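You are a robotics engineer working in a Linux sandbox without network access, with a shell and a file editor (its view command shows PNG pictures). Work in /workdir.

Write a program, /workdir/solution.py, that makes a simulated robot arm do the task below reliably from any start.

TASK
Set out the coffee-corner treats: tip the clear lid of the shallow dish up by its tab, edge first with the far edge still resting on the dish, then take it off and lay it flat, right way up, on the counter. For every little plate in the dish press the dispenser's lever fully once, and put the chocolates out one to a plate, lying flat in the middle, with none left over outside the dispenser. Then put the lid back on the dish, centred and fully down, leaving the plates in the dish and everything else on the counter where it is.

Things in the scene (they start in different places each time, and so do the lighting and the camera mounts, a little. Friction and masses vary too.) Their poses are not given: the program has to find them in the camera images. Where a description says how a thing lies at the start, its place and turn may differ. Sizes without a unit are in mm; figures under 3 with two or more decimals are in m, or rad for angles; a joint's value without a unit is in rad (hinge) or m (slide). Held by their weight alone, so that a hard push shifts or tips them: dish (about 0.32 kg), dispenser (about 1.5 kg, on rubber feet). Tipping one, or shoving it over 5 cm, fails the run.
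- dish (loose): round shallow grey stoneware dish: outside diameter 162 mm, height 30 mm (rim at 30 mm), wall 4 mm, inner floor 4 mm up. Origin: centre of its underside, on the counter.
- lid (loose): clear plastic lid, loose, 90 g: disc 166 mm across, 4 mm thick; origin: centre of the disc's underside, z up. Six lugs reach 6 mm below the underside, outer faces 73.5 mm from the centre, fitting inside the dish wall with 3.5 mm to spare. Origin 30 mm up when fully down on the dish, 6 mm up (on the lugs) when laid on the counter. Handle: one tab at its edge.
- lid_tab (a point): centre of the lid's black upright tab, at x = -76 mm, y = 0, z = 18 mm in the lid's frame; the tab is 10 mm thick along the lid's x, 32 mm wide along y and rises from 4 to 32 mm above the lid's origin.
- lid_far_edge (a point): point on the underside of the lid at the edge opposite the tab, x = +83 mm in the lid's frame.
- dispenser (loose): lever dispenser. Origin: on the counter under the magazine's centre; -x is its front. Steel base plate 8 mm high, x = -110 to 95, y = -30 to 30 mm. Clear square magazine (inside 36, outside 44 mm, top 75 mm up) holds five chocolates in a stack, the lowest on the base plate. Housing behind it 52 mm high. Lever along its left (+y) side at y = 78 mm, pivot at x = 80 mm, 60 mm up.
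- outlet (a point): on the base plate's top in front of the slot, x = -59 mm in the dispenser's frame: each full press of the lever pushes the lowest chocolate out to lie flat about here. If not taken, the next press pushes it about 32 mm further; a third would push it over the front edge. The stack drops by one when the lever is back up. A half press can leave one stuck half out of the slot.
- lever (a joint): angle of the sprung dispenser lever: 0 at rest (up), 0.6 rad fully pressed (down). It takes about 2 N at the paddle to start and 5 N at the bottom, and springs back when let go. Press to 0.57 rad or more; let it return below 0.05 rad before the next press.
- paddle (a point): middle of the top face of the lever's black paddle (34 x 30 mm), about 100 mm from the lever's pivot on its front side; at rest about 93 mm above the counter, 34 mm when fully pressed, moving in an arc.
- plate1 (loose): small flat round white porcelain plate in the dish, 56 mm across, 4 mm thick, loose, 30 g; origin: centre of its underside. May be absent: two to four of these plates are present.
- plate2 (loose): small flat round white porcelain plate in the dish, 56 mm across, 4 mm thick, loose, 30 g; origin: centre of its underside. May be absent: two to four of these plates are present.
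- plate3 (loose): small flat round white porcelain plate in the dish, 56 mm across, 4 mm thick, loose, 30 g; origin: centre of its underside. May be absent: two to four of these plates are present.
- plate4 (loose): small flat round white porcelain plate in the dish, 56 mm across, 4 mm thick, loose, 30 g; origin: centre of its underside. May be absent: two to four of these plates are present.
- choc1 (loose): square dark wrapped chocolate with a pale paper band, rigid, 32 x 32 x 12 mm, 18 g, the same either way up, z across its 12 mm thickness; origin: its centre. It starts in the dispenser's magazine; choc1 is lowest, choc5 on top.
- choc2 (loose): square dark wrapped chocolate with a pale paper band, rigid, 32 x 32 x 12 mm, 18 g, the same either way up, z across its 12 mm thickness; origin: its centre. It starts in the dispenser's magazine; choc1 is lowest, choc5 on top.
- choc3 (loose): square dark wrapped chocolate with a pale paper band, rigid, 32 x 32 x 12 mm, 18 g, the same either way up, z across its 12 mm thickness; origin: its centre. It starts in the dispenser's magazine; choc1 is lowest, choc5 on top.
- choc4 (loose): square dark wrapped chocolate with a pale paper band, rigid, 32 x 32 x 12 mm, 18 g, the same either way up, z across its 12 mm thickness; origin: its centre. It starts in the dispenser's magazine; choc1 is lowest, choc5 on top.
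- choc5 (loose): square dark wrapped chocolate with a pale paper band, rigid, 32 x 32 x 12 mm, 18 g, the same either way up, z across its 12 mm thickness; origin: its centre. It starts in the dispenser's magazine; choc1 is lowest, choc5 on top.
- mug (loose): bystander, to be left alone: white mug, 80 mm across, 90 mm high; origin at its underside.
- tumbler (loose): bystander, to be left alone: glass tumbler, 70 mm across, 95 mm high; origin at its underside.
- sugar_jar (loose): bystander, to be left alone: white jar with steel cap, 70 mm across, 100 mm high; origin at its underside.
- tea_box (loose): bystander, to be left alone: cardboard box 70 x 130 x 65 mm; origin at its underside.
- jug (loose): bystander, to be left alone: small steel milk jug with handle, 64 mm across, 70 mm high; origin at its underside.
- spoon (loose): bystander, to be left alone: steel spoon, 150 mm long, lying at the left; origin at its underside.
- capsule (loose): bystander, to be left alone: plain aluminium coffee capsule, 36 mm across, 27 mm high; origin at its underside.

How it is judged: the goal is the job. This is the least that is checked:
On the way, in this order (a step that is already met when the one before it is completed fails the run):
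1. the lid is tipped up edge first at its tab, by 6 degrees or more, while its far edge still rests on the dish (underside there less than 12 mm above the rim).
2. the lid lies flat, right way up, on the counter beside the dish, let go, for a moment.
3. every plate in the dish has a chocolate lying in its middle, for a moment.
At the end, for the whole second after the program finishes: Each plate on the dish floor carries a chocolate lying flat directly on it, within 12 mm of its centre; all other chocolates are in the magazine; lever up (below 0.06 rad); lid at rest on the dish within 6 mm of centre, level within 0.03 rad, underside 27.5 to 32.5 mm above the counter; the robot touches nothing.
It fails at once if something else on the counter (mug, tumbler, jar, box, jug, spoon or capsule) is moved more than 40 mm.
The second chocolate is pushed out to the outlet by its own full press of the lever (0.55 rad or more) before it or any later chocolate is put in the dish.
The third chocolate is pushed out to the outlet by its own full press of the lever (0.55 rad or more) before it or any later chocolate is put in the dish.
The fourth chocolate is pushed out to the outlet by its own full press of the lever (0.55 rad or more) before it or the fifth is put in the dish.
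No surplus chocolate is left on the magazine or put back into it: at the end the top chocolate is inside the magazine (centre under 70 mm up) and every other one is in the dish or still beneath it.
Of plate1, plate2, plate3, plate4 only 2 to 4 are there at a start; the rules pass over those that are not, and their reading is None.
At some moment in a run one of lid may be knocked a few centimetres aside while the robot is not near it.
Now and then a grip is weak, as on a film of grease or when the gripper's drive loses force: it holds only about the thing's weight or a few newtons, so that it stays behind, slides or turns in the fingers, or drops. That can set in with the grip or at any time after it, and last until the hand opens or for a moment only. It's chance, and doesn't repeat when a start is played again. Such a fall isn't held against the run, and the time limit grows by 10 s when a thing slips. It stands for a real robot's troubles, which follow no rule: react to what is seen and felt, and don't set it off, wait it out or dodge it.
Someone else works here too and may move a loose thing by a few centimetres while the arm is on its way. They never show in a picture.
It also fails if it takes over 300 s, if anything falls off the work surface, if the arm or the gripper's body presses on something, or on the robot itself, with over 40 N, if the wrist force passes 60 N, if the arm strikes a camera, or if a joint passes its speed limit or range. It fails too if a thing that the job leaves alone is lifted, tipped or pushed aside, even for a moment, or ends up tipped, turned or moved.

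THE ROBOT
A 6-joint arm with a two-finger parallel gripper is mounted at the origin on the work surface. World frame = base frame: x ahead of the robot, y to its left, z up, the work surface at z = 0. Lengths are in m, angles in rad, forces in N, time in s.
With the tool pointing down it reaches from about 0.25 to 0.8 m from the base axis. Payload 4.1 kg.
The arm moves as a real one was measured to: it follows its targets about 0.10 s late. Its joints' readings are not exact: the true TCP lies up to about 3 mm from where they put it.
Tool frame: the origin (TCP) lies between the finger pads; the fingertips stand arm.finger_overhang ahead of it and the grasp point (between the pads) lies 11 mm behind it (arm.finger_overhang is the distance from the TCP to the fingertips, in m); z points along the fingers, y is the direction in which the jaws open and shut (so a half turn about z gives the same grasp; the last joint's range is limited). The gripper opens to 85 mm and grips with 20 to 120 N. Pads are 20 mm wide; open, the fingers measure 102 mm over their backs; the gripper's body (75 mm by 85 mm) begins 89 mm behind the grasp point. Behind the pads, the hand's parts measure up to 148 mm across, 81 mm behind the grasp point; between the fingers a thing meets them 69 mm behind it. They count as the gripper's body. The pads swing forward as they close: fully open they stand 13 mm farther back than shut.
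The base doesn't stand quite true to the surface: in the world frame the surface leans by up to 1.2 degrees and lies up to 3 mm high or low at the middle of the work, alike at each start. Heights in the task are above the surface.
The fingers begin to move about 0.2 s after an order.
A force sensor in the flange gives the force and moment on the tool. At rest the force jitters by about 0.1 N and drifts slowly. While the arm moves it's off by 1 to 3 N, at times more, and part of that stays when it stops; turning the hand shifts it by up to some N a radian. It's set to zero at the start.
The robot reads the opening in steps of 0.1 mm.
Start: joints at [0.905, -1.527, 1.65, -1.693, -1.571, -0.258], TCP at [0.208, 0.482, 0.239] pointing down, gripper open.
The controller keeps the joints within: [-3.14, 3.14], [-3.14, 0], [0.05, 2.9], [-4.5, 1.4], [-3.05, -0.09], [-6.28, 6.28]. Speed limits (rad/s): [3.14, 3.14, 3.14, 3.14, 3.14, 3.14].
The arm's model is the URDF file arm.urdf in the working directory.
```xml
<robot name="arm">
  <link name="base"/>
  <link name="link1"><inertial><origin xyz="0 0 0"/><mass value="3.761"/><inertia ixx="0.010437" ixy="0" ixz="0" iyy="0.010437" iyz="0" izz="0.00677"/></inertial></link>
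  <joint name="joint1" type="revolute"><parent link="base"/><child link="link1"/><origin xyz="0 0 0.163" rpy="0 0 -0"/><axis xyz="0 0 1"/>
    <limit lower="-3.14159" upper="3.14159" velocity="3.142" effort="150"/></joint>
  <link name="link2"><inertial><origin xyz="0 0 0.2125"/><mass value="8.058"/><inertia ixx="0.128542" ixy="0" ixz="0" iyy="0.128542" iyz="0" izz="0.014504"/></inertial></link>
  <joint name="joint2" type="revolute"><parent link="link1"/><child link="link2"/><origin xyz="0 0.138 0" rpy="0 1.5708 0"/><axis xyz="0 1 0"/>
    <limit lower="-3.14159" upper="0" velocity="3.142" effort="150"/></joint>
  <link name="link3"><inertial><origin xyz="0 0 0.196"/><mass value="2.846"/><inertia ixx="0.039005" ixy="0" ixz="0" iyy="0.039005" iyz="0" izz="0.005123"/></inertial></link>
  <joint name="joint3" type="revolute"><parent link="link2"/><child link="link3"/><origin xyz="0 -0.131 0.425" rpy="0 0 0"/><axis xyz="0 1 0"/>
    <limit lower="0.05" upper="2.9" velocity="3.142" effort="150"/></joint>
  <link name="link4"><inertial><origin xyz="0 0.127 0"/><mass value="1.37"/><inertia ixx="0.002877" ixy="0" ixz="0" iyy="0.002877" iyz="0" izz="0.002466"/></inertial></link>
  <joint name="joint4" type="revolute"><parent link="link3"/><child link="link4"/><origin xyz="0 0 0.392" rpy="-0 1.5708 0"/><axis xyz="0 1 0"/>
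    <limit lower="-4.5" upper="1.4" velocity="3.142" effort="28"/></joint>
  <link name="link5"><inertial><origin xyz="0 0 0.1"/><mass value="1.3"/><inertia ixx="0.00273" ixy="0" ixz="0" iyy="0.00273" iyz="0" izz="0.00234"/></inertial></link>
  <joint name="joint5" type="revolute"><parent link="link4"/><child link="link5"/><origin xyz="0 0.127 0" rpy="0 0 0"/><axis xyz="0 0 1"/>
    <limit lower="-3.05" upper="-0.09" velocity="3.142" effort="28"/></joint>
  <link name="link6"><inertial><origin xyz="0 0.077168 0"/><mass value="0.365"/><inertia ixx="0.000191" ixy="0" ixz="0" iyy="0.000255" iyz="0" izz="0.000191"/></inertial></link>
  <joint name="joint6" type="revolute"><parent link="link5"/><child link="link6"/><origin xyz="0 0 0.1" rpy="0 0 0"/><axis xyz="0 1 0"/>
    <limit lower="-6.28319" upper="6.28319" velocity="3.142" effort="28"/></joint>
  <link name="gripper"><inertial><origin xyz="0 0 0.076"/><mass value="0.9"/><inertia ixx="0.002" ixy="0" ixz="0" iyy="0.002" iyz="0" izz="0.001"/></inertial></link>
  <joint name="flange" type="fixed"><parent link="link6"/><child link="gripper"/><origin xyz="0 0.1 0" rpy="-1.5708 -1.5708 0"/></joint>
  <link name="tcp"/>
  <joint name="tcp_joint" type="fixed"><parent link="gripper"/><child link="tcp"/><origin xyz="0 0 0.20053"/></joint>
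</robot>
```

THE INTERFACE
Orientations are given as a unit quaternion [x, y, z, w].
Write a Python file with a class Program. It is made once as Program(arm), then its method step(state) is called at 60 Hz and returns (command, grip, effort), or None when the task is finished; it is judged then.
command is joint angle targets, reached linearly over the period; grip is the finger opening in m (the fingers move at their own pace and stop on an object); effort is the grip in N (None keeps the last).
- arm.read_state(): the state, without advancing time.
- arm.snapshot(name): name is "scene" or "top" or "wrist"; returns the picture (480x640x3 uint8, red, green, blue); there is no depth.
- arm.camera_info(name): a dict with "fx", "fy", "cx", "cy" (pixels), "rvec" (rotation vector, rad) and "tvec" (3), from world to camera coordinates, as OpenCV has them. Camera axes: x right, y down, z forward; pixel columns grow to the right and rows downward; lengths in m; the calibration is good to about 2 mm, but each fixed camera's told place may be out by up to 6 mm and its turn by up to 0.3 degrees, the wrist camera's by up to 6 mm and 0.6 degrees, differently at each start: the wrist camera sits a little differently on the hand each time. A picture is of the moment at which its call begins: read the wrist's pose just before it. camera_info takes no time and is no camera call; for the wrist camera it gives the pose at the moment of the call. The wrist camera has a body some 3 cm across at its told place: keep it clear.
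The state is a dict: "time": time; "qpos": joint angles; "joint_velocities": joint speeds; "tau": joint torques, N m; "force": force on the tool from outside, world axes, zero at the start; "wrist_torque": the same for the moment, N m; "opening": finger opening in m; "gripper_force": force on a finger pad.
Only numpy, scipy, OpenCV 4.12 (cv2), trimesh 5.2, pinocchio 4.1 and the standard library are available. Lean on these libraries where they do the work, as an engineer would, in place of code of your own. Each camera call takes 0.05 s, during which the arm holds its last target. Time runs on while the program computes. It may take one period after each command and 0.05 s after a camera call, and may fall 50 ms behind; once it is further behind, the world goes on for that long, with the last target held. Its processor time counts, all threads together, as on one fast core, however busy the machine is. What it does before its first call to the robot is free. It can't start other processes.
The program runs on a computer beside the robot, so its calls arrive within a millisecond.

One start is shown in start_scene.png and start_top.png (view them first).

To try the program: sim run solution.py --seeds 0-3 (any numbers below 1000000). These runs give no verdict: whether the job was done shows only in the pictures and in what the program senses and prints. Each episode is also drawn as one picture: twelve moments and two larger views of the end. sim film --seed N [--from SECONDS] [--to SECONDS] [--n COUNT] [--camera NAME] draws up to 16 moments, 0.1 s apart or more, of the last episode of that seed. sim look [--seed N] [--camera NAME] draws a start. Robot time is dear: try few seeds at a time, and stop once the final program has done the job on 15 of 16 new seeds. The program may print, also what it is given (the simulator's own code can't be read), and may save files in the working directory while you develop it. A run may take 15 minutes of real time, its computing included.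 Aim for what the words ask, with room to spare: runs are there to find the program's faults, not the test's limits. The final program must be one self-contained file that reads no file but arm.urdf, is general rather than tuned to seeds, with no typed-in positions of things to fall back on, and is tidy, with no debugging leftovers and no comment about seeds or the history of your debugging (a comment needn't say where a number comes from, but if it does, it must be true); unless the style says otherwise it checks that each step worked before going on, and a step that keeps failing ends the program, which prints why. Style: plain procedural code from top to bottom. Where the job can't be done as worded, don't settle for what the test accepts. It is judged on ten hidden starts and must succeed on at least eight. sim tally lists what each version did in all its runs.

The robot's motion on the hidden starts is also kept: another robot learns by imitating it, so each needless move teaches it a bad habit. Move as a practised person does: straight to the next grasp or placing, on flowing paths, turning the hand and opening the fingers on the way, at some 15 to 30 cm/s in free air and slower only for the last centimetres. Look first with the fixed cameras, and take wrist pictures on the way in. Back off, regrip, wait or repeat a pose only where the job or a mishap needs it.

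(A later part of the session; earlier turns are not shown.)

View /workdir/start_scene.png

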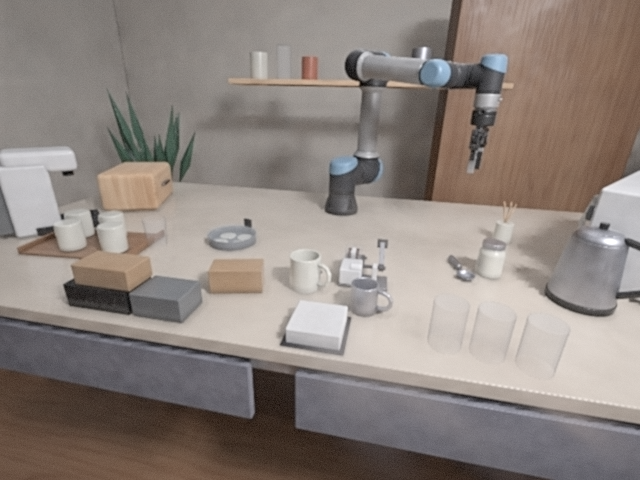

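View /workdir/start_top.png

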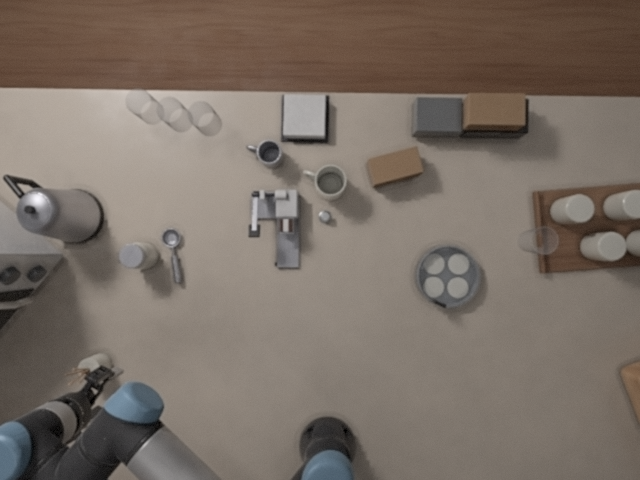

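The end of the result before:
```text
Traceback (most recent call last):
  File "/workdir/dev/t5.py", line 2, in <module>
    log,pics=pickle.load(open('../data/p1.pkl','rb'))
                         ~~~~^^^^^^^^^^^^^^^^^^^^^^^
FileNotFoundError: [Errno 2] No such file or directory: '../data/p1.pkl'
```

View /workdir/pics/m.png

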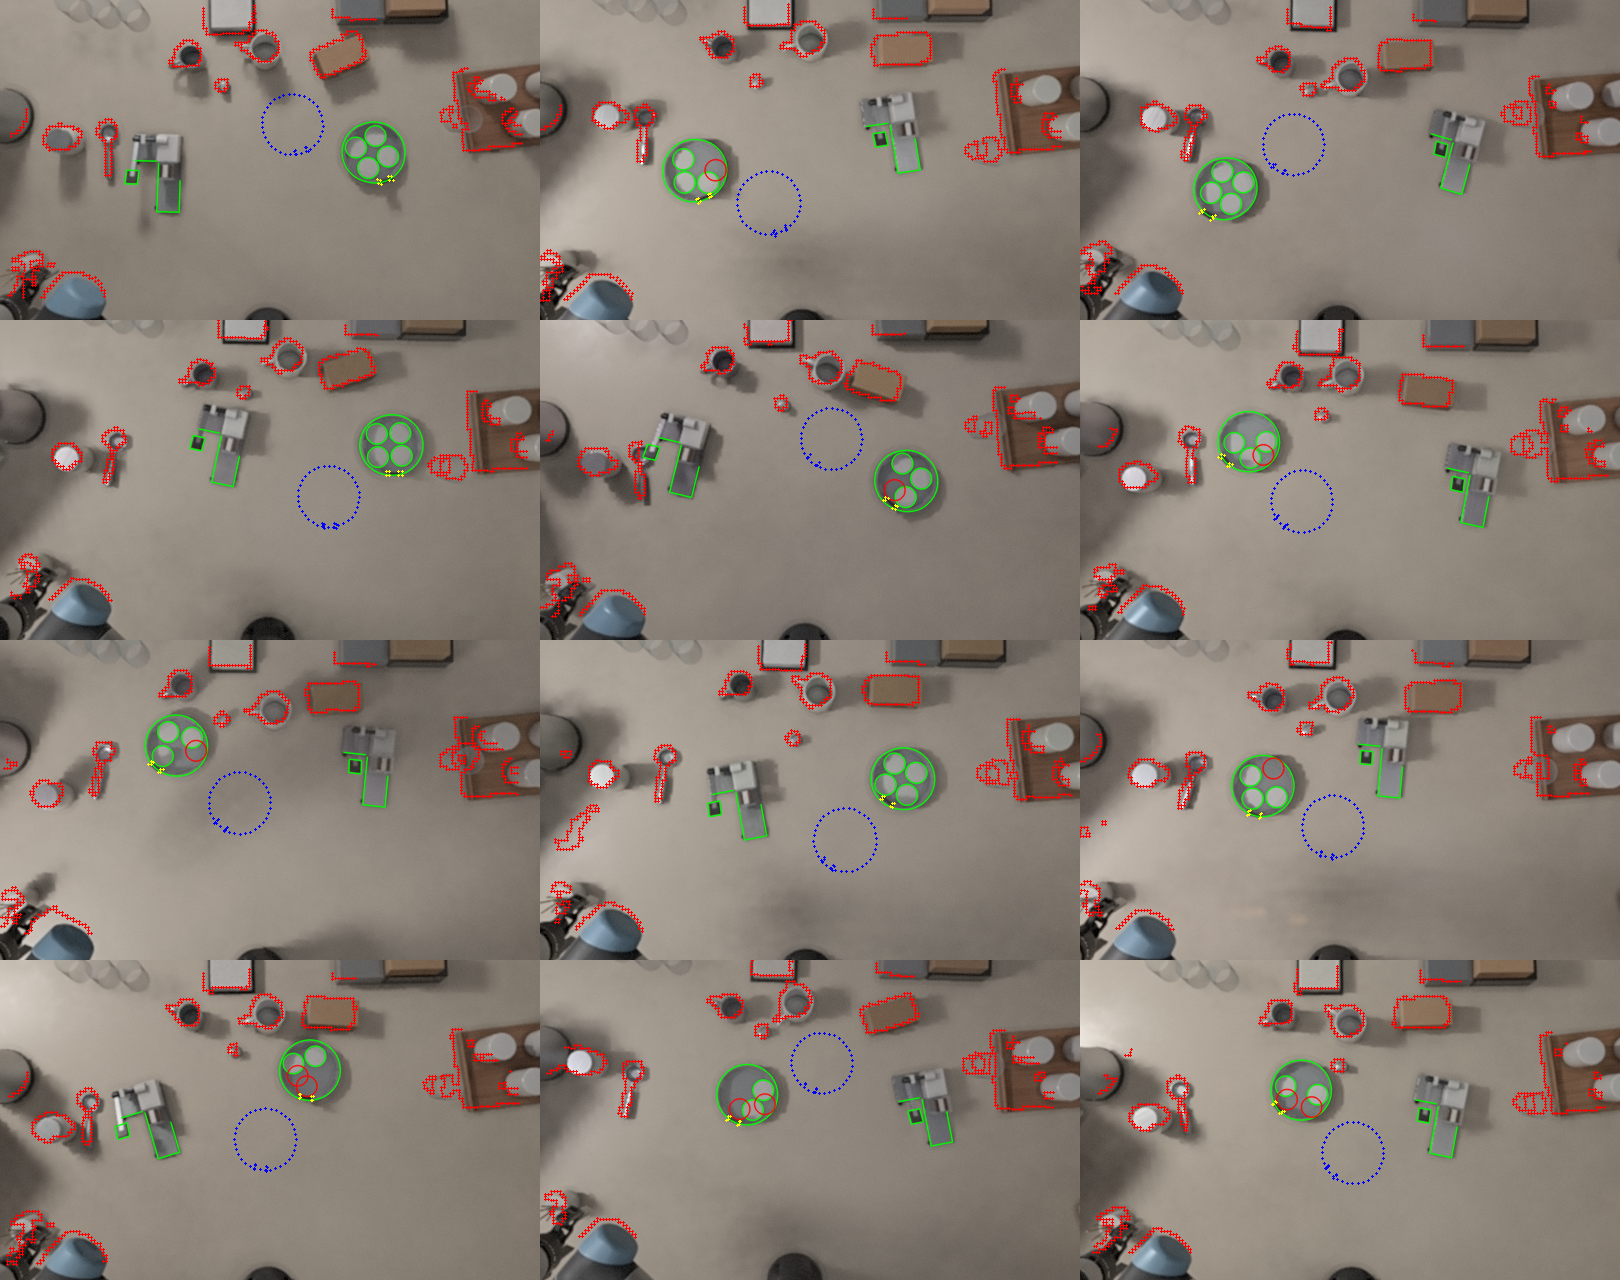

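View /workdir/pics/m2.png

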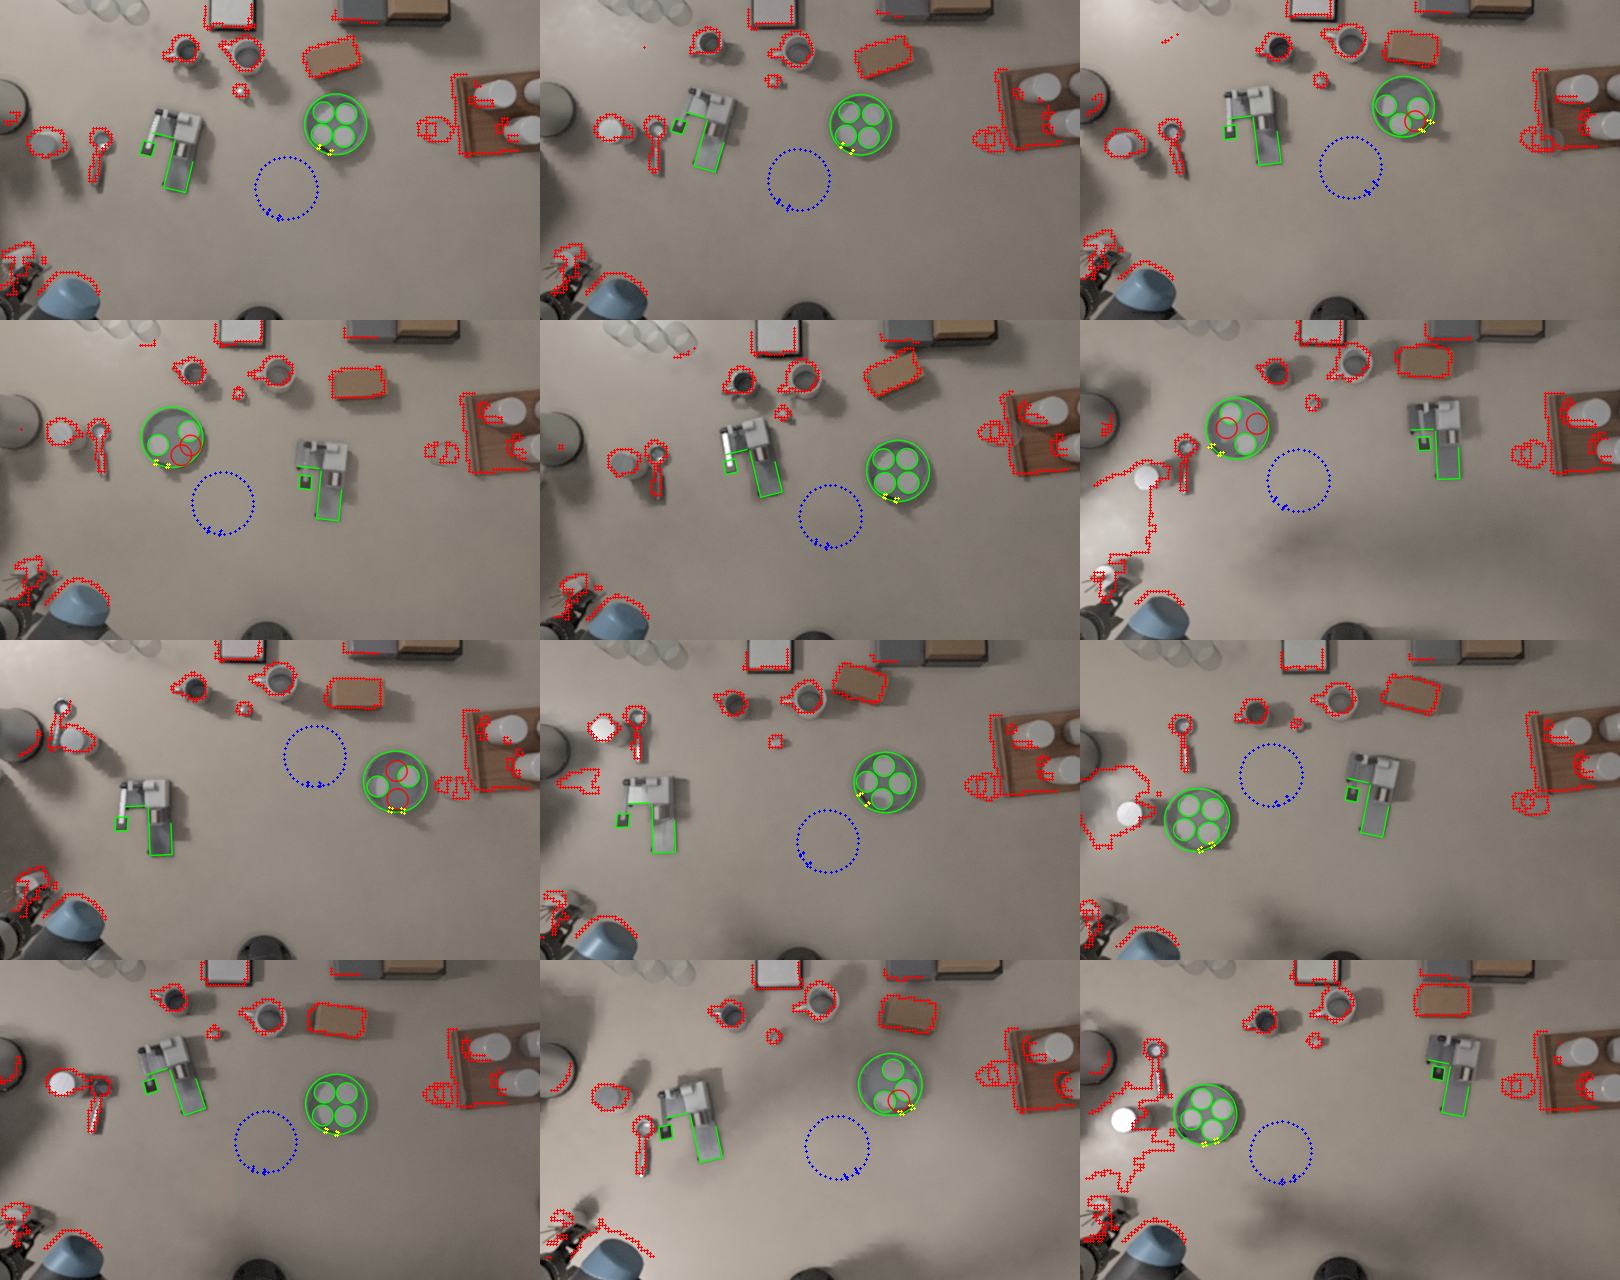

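```bash
cd /workdir/dev; sed -i "s#'../data/p1#'/workdir/data/p1#" t5.py; python3 t5.py; cat > t6.py <<'E'
from off import *
out=[]
for i,s in enumerate(S):
    so.set_up_arm(Arm(s));so.survey();v=so.take_picture('top')
    c=so.project(v,scene.dish[:3]).round().astype(int);o=cv2.resize(s['top'][0][c[1]-45:c[1]+45,c[0]-45:c[0]+45],None,fx=3,fy=3,interpolation=cv2.INTER_CUBIC)
    for q in so.project(v,so.placed(scene.lid,so.box_mm((-95,),(0,),(22,)))): cv2.circle(o,tuple(((q-c+45.5)*3).astype(int)),3,(255,0,0),-1)
    out.append(o)
save('m2.png',mosaic(out,6))
E
python3 t6.py
```

View /workdir/pics/m.png

View /workdir/pics/m2.png

```text
[ 0.4753 -0.2862  0.      0.      0.      0.    ] [ 0.4753 -0.2862  0.03    0.      0.      0.2618] [ 0.4372  0.264   0.      0.      0.     -0.0425]
2 True [0.006 0.079] [0.07]
     [ 0.4463  0.2582 -0.0006  0.      0.     -0.0347] 0.8
9 True [0.007 0.081] [0.06]
     [ 0.4457  0.2575 -0.0008  0.      0.     -0.033 ] 0.84
13 True [0.006 0.084] [0.1, 0.03, 0.03, 0.03]
     [ 0.3871  0.26    0.0137  0.      0.     -0.0305] 0.56
14 True [0.008 0.084] [0.12, 0.04, 0.03, 0.03]
     [ 0.3864  0.2601  0.0132  0.      0.     -0.0354] 0.55
15 False [0.007 0.085] [0.13, 0.04, 0.03, 0.03]
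     [ 0.388   0.2583  0.0139  0.      0.     -0.026 ] 0.47
17 False [0.007 0.018] [0.01]
     [ 0.4772 -0.2926  0.0005  0.      0.      0.    ] 0.1
18 (True, True) [0.006 0.119] [0.08, 0.36, 0.34, 0.33, 0.32, 0.46, 0.26]
     [ 0.4845 -0.2954  0.0009  0.      0.      0.    ] 0.81
     [ 0.4723 -0.3404  0.004   0.      0.      0.    ] 1.0
     [ 0.4411 -0.2852  0.0041  0.      0.      0.    ] 1.0
     [ 0.5293 -0.3072  0.004   0.      0.      0.    ] 1.0
     [ 0.4978 -0.2522  0.0038  0.      0.      0.    ] 1.0
     [ 0.4119 -0.3227  0.03    0.0001 -0.0005  0.3526] 0.8
lid [ 0.4832 -0.2965  0.03    0.      0.      0.3526]
20 (True, False) [0.007 0.13 ] [0.08, 0.35, 0.34, 0.33, 0.29, 0.4, 0.18]
     [ 0.4843 -0.2949  0.0011  0.      0.      0.    ] 0.74
     [ 0.5296 -0.3068  0.0039  0.      0.      0.    ] 1.0
     [ 0.4411 -0.2848  0.0042  0.      0.      0.    ] 1.0
     [ 0.4979 -0.2517  0.0037  0.      0.      0.    ] 1.0
     [ 0.4726 -0.3401  0.004   0.      0.      0.    ] 1.0
     [ 0.412  -0.302   0.033   0.0002  0.0003 -0.4483] 0.36
     [ 0.4372 -0.3113  0.033  -0.     -0.0005 -0.025 ] 0.03
lid [ 0.4832 -0.2965  0.03    0.      0.      0.3526]
21 (True, True) [0.009 0.125] [0.08, 0.39, 0.38, 0.36, 0.32, 0.38, 0.22]
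     [ 0.4834 -0.2948  0.0009  0.      0.      0.    ] 0.95
     [ 0.4394 -0.2839  0.0039  0.      0.      0.    ] 1.0
     [ 0.496  -0.2508  0.0037  0.      0.      0.    ] 1.0
     [ 0.4705 -0.3388  0.004   0.      0.      0.    ] 1.0
     [ 0.5274 -0.3056  0.0044  0.      0.      0.    ] 0.97
     [ 0.409  -0.321   0.0301  0.0002 -0.0004  0.3399] 0.64
lid [ 0.4807 -0.2957  0.03    0.      0.      0.3399]
```

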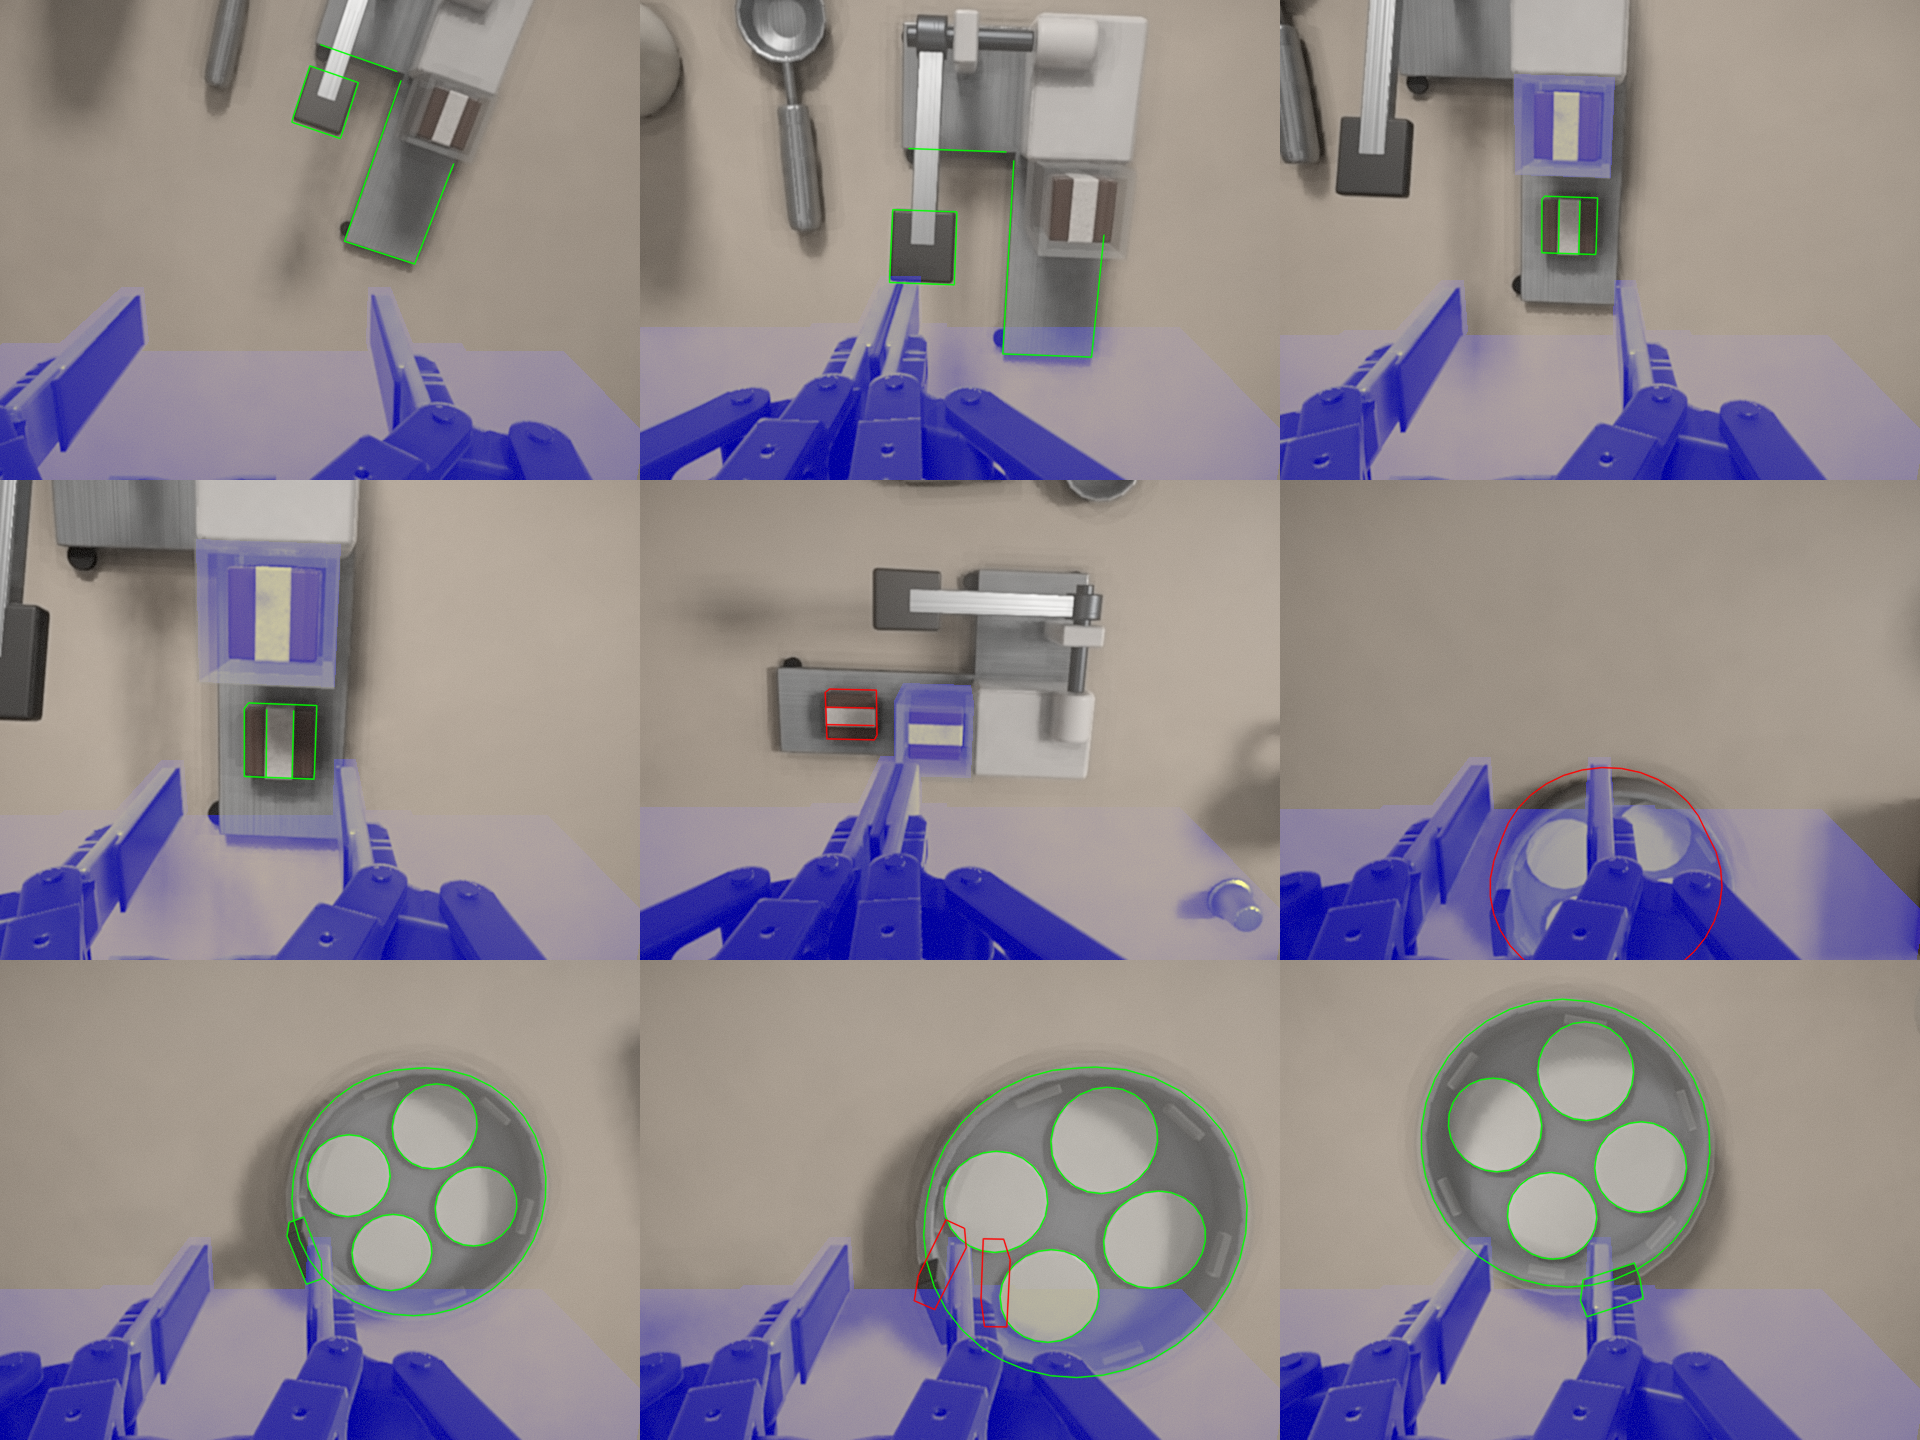

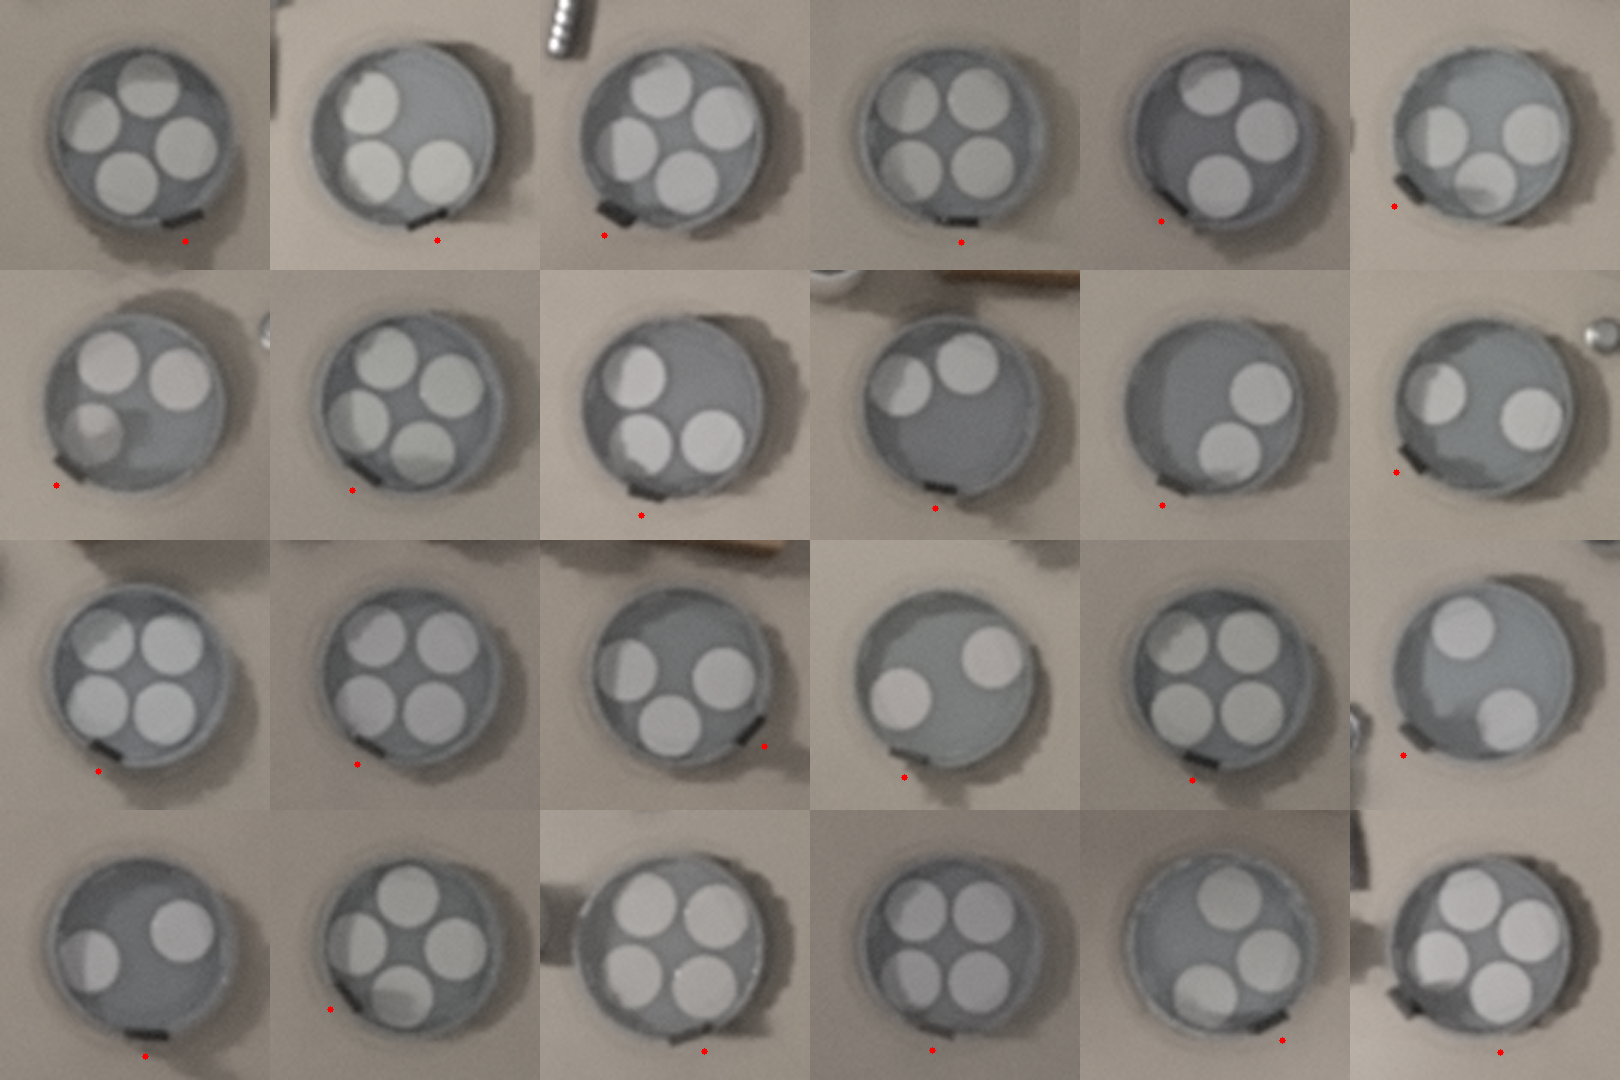

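```bash
cd /workdir; python3 - <<'E'
s=open('solution.py').read()
a=s.index("    local = grid((0, 0), size, cell, 0)\n");b=s.index("    found = []\n    for _ in range(count):")
s=s[:a]+'''    local = grid((0, 0), size, cell, 0)
    masks = np.array([shape(*np.moveaxis(-placed(make_pose(yaw=-yaw), local)[..., :2], 2, 0)) for yaw in yaws], np.float32)
    masks /= masks.sum(axis=(2, 3), keepdims=True)
    sums, shares = fftconvolve(np.array([values, seen])[:, None, None], masks[None], "valid", axes=(3, 4))
    means = sums / np.maximum(shares, 0.05)
    scores = (means[:, 0] - means[:, 1]) * np.clip(shares.min(axis=1) / 0.5, 0, 1)
    best, turn = scores.max(axis=0), scores.argmax(axis=0)
    border = len(local) // 2
    points = points[border:-border, border:-border]
    best[apart(points, centre) > radius] = -1
'''+s[b:]
s=s.replace("from scipy.spatial import KDTree","from scipy.signal import fftconvolve\nfrom scipy.spatial import KDTree")
s=s.replace("(tip + 72, 115)","(tip + 85, 115)").replace("(tip, tip + 75)","(tip, tip + 90)").replace("(tip + 52, tip + 75)","(tip + 60, tip + 90)")
s=s.replace('''    return np.asarray(points) @ matrix[:3, :3].T + matrix[:3, 3]''','''    points = np.asarray(points)
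    return (points.reshape(-1, 3) @ matrix[:3, :3].T + matrix[:3, 3]).reshape(points.shape)''')
a=s.index("    spots = box_mm((-87");b=s.index("    bare = ")
s=s[:a]+'''    spots = np.vstack([box_mm((-78, -74), (-11, 0, 11), (24,)), box_mm((-72, -68), (-30, -27, 30), (30,))])
    black = sample(2 * view.cool - view.light, np.array([project(view, placed(lid, spots)) for lid in lids]))
    scene.lid = lids[np.argmax(black[:, :6].mean(axis=1) - 0.5 * black[:, 6:].mean(axis=1))]

'''.replace("(-30, -27, 30)","(-28, 28)")+s[b:]
a=s.index("    rims = (odd");b=s.index("    scene.free")
s=s[:a]+'''    things = points[(odd > 0) & (points[..., 0] > 0.1) & (apart(points, [0, 0]) < 0.85)]
    scene.bystanders = np.c_[things[:, :2], np.full(len(things), BYSTANDER_HEIGHT)]
'''+s[b:]
s=s.replace("OUTLET = (","BYSTANDER_HEIGHT = 0.1       # the tallest of them\nOUTLET = (")
s=s.replace("""    needed = np.array([safe_height(start + share * across) for share in shares])
""","""    points = obstacles()
    points = points[apart(points, start) + apart(points, target) < apart(start, target) + 0.4]
    needed = np.array([safe_height(start + share * across, points) for share in shares])
""").replace("def safe_height(hand):","def safe_height(hand, points):").replace("""    points = obstacles()
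    needed = points""","""    needed = points""").replace("max(needed.max(), 0) +","needed.max(initial=0) +")
s=s.replace("""    cost += 6 * np.maximum(0.055 - room, 0) + 3 *""","""    elbow_room = KDTree(scene.bystanders[:, :2]).query(spots[:, :2])[0] - LID_RADIUS
    cost += 6 * np.maximum(0.055 - room, 0) + 2 * np.maximum(0.09 - elbow_room, 0) + 3 *""")
s=s.replace("""[(view.red, 0.02, np.vstack([silhouette(view, CHOC, pose), CHOC_BAND]))]""","""[(view.red, 0.015, silhouette(view, CHOC, pose)), (view.light, 0.1, CHOC_BAND)]""")
s=s.replace("lines_mm((16, 6, 6), (-16, 6, 6)), lines_mm((-16, -6, 6), (16, -6, 6))","lines_mm((-15, 6.2, 6), (15, 6.2, 6)), lines_mm((15, -6.2, 6), (-15, -6.2, 6))")
s=s.replace("contrast > 0.3 and agreement > 0.6","contrast > 0.2 and agreement > 0.6")
open('solution.py','w').write(s)
E
cd dev; python3 t5.py; python3 t6.py; cat > t7.py <<'E'
exec(open('t5.py').read().replace("print(","(lambda *a:0)("))
E
python3 -m cProfile -s tottime t7.py | head -30
```

View /workdir/pics/m2.png

```text
[ 0.4753 -0.2862  0.      0.      0.      0.    ] [ 0.4753 -0.2862  0.03    0.      0.      0.3142] [ 0.4372  0.264   0.      0.      0.     -0.0425]
2 True [0.005 0.029] [0.07]
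     [ 0.4463  0.2582 -0.0006  0.      0.     -0.0347] 0.8
9 True [0.005 0.032] [0.07]
     [ 0.4454  0.2574 -0.0004  0.      0.     -0.0385] 0.85
13 True [0.005 0.024] [0.1, 0.03, 0.03, 0.03]
     [ 0.3871  0.2602  0.0137  0.      0.     -0.0319] 0.75
14 True [0.005 0.025] [0.12, 0.04, 0.04, 0.03]
     [ 0.3865  0.2602  0.0131  0.      0.     -0.0345] 0.73
15 True [0.005 0.025] [0.13, 0.04, 0.03, 0.03]
     [ 0.3879  0.2578  0.0138  0.      0.     -0.0378] 0.61
17 True [0.005 0.03 ] [0.03, 0.22, 0.1, 0.0, 0.0]
     [ 0.4885 -0.2976  0.0008  0.      0.      0.    ] 0.6
     [ 0.4465 -0.2702  0.0041  0.      0.      0.    ] 0.44
     [ 0.4951 -0.2608  0.0041  0.      0.      0.    ] 0.2
     [ 0.5105 -0.2996  0.004   0.      0.      0.    ] 0.0
     [ 0.4805 -0.3456  0.004   0.      0.      0.    ] 0.0
18 (True, True) [0.005 0.051] [0.08, 0.37, 0.34, 0.33, 0.32, 0.43, 0.21]
     [ 0.4844 -0.2953  0.0011  0.      0.      0.    ] 0.83
     [ 0.4723 -0.3403  0.0039  0.      0.      0.    ] 1.0
     [ 0.4411 -0.2852  0.0041  0.      0.      0.    ] 1.0
     [ 0.5293 -0.3072  0.004   0.      0.      0.    ] 1.0
     [ 0.4978 -0.2522  0.0038  0.      0.      0.    ] 1.0
     [ 0.4121 -0.3217  0.033   0.0002 -0.0005  0.3549] 0.77
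lid [ 0.4833 -0.2953  0.03    0.      0.      0.3549]
20 (True, False) [0.005 0.062] [0.08, 0.35, 0.34, 0.34, 0.33, 0.47, 0.23]
     [ 0.4843 -0.2949  0.0011  0.      0.      0.    ] 0.74
     [ 0.4725 -0.3401  0.0039  0.      0.      0.    ] 1.0
     [ 0.5296 -0.3069  0.0039  0.      0.      0.    ] 1.0
     [ 0.4411 -0.2848  0.0041  0.      0.      0.    ] 1.0
     [ 0.4979 -0.2517  0.0037  0.      0.      0.    ] 1.0
     [ 0.4092 -0.3153  0.03   -0.      0.0005  0.342 ] 0.29
     [ 0.4348 -0.3051  0.0329  0.     -0.0006 -0.4475] 0.21
lid [ 0.4833 -0.2953  0.03    0.      0.      0.3549]
21 (True, False) [0.005 0.062] [0.08, 0.39, 0.38, 0.36, 0.32, 0.38, 0.22]
     [ 0.4834 -0.2948  0.0009  0.      0.      0.    ] 0.95
     [ 0.4394 -0.2839  0.0039  0.      0.      0.    ] 1.0
     [ 0.496  -0.2508  0.0037  0.      0.      0.    ] 1.0
     [ 0.4705 -0.3388  0.004   0.      0.      0.    ] 1.0
     [ 0.5274 -0.3056  0.0044  0.      0.      0.    ] 0.97
     [ 0.421  -0.3188  0.033  -0.0002 -0.0001 -0.4456] 0.3
     [ 0.4265 -0.2938  0.0331 -0.0001 -0.0001 -0.0869] 0.02
lid [ 0.4833 -0.2953  0.03    0.      0.      0.3549]
         1196205 function calls (1172657 primitive calls) in 2.703 seconds

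   Ordered by: internal time

   ncalls  tottime  percall  cumtime  percall filename:lineno(function)
  129/125    0.242    0.002    0.252    0.002 {built-in method _imp.create_dynamic}
        1    0.187    0.187    0.187    0.187 {imwrite}
       25    0.141    0.006    0.141    0.006 {built-in method _pickle.load}
      665    0.118    0.000    0.118    0.000 {built-in method marshal.loads}
       19    0.099    0.005    0.099    0.005 {built-in method scipy.fft._pocketfft.pypocketfft.c2r}
    893/1    0.057    0.000    2.708    2.708 {built-in method builtins.exec}
     3076    0.048    0.000    0.055    0.000 solution.py:75(transform)
       46    0.048    0.001    0.222    0.005 solution.py:416(fit_edges)
       42    0.041    0.001    0.041    0.001 {built-in method builtins.compile}
     1316    0.037    0.000    0.037    0.000 {method 'read' of '_io.BufferedReader' objects}
     1319    0.036    0.000    0.036    0.000 {built-in method _io.open_code}
     1493    0.036    0.000    0.062    0.000 solution.py:348(project)
     3389    0.033    0.000    0.033    0.000 {built-in method posix.stat}
       38    0.032    0.001    0.032    0.001 {built-in method scipy.fft._pocketfft.pypocketfft.r2c}
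  129/111    0.029    0.000    0.085    0.001 {built-in method _imp.exec_dynamic}
        9    0.028    0.003    0.036    0.004 off.py:21(overlay)
1080/1042    0.027    0.000    0.078    0.000 {built-in method builtins.__build_class__}
175929/174605    0.026    0.000    0.026    0.000 {built-in method builtins.len}
     2176    0.024    0.000    0.024    0.000 {method 'findall' of 're.Pattern' objects}
      665    0.023    0.000    0.143    0.000 <frozen importlib._bootstrap_external>:779(_compile_bytecode)
     3630    0.023    0.000    0.023    0.000 {method 'sub' of 're.Pattern' objects}
      323    0.023    0.000    0.043    0.000 inspect.py:900(cleandoc)
     1191    0.022    0.000    0.022    0.000 {method 'reduce' of 'numpy.ufunc' objects}
      289    0.021    0.000    0.022    0.000 {built-in method builtins.eval}
       34    0.020    0.001    0.020    0.001 {GaussianBlur}
```

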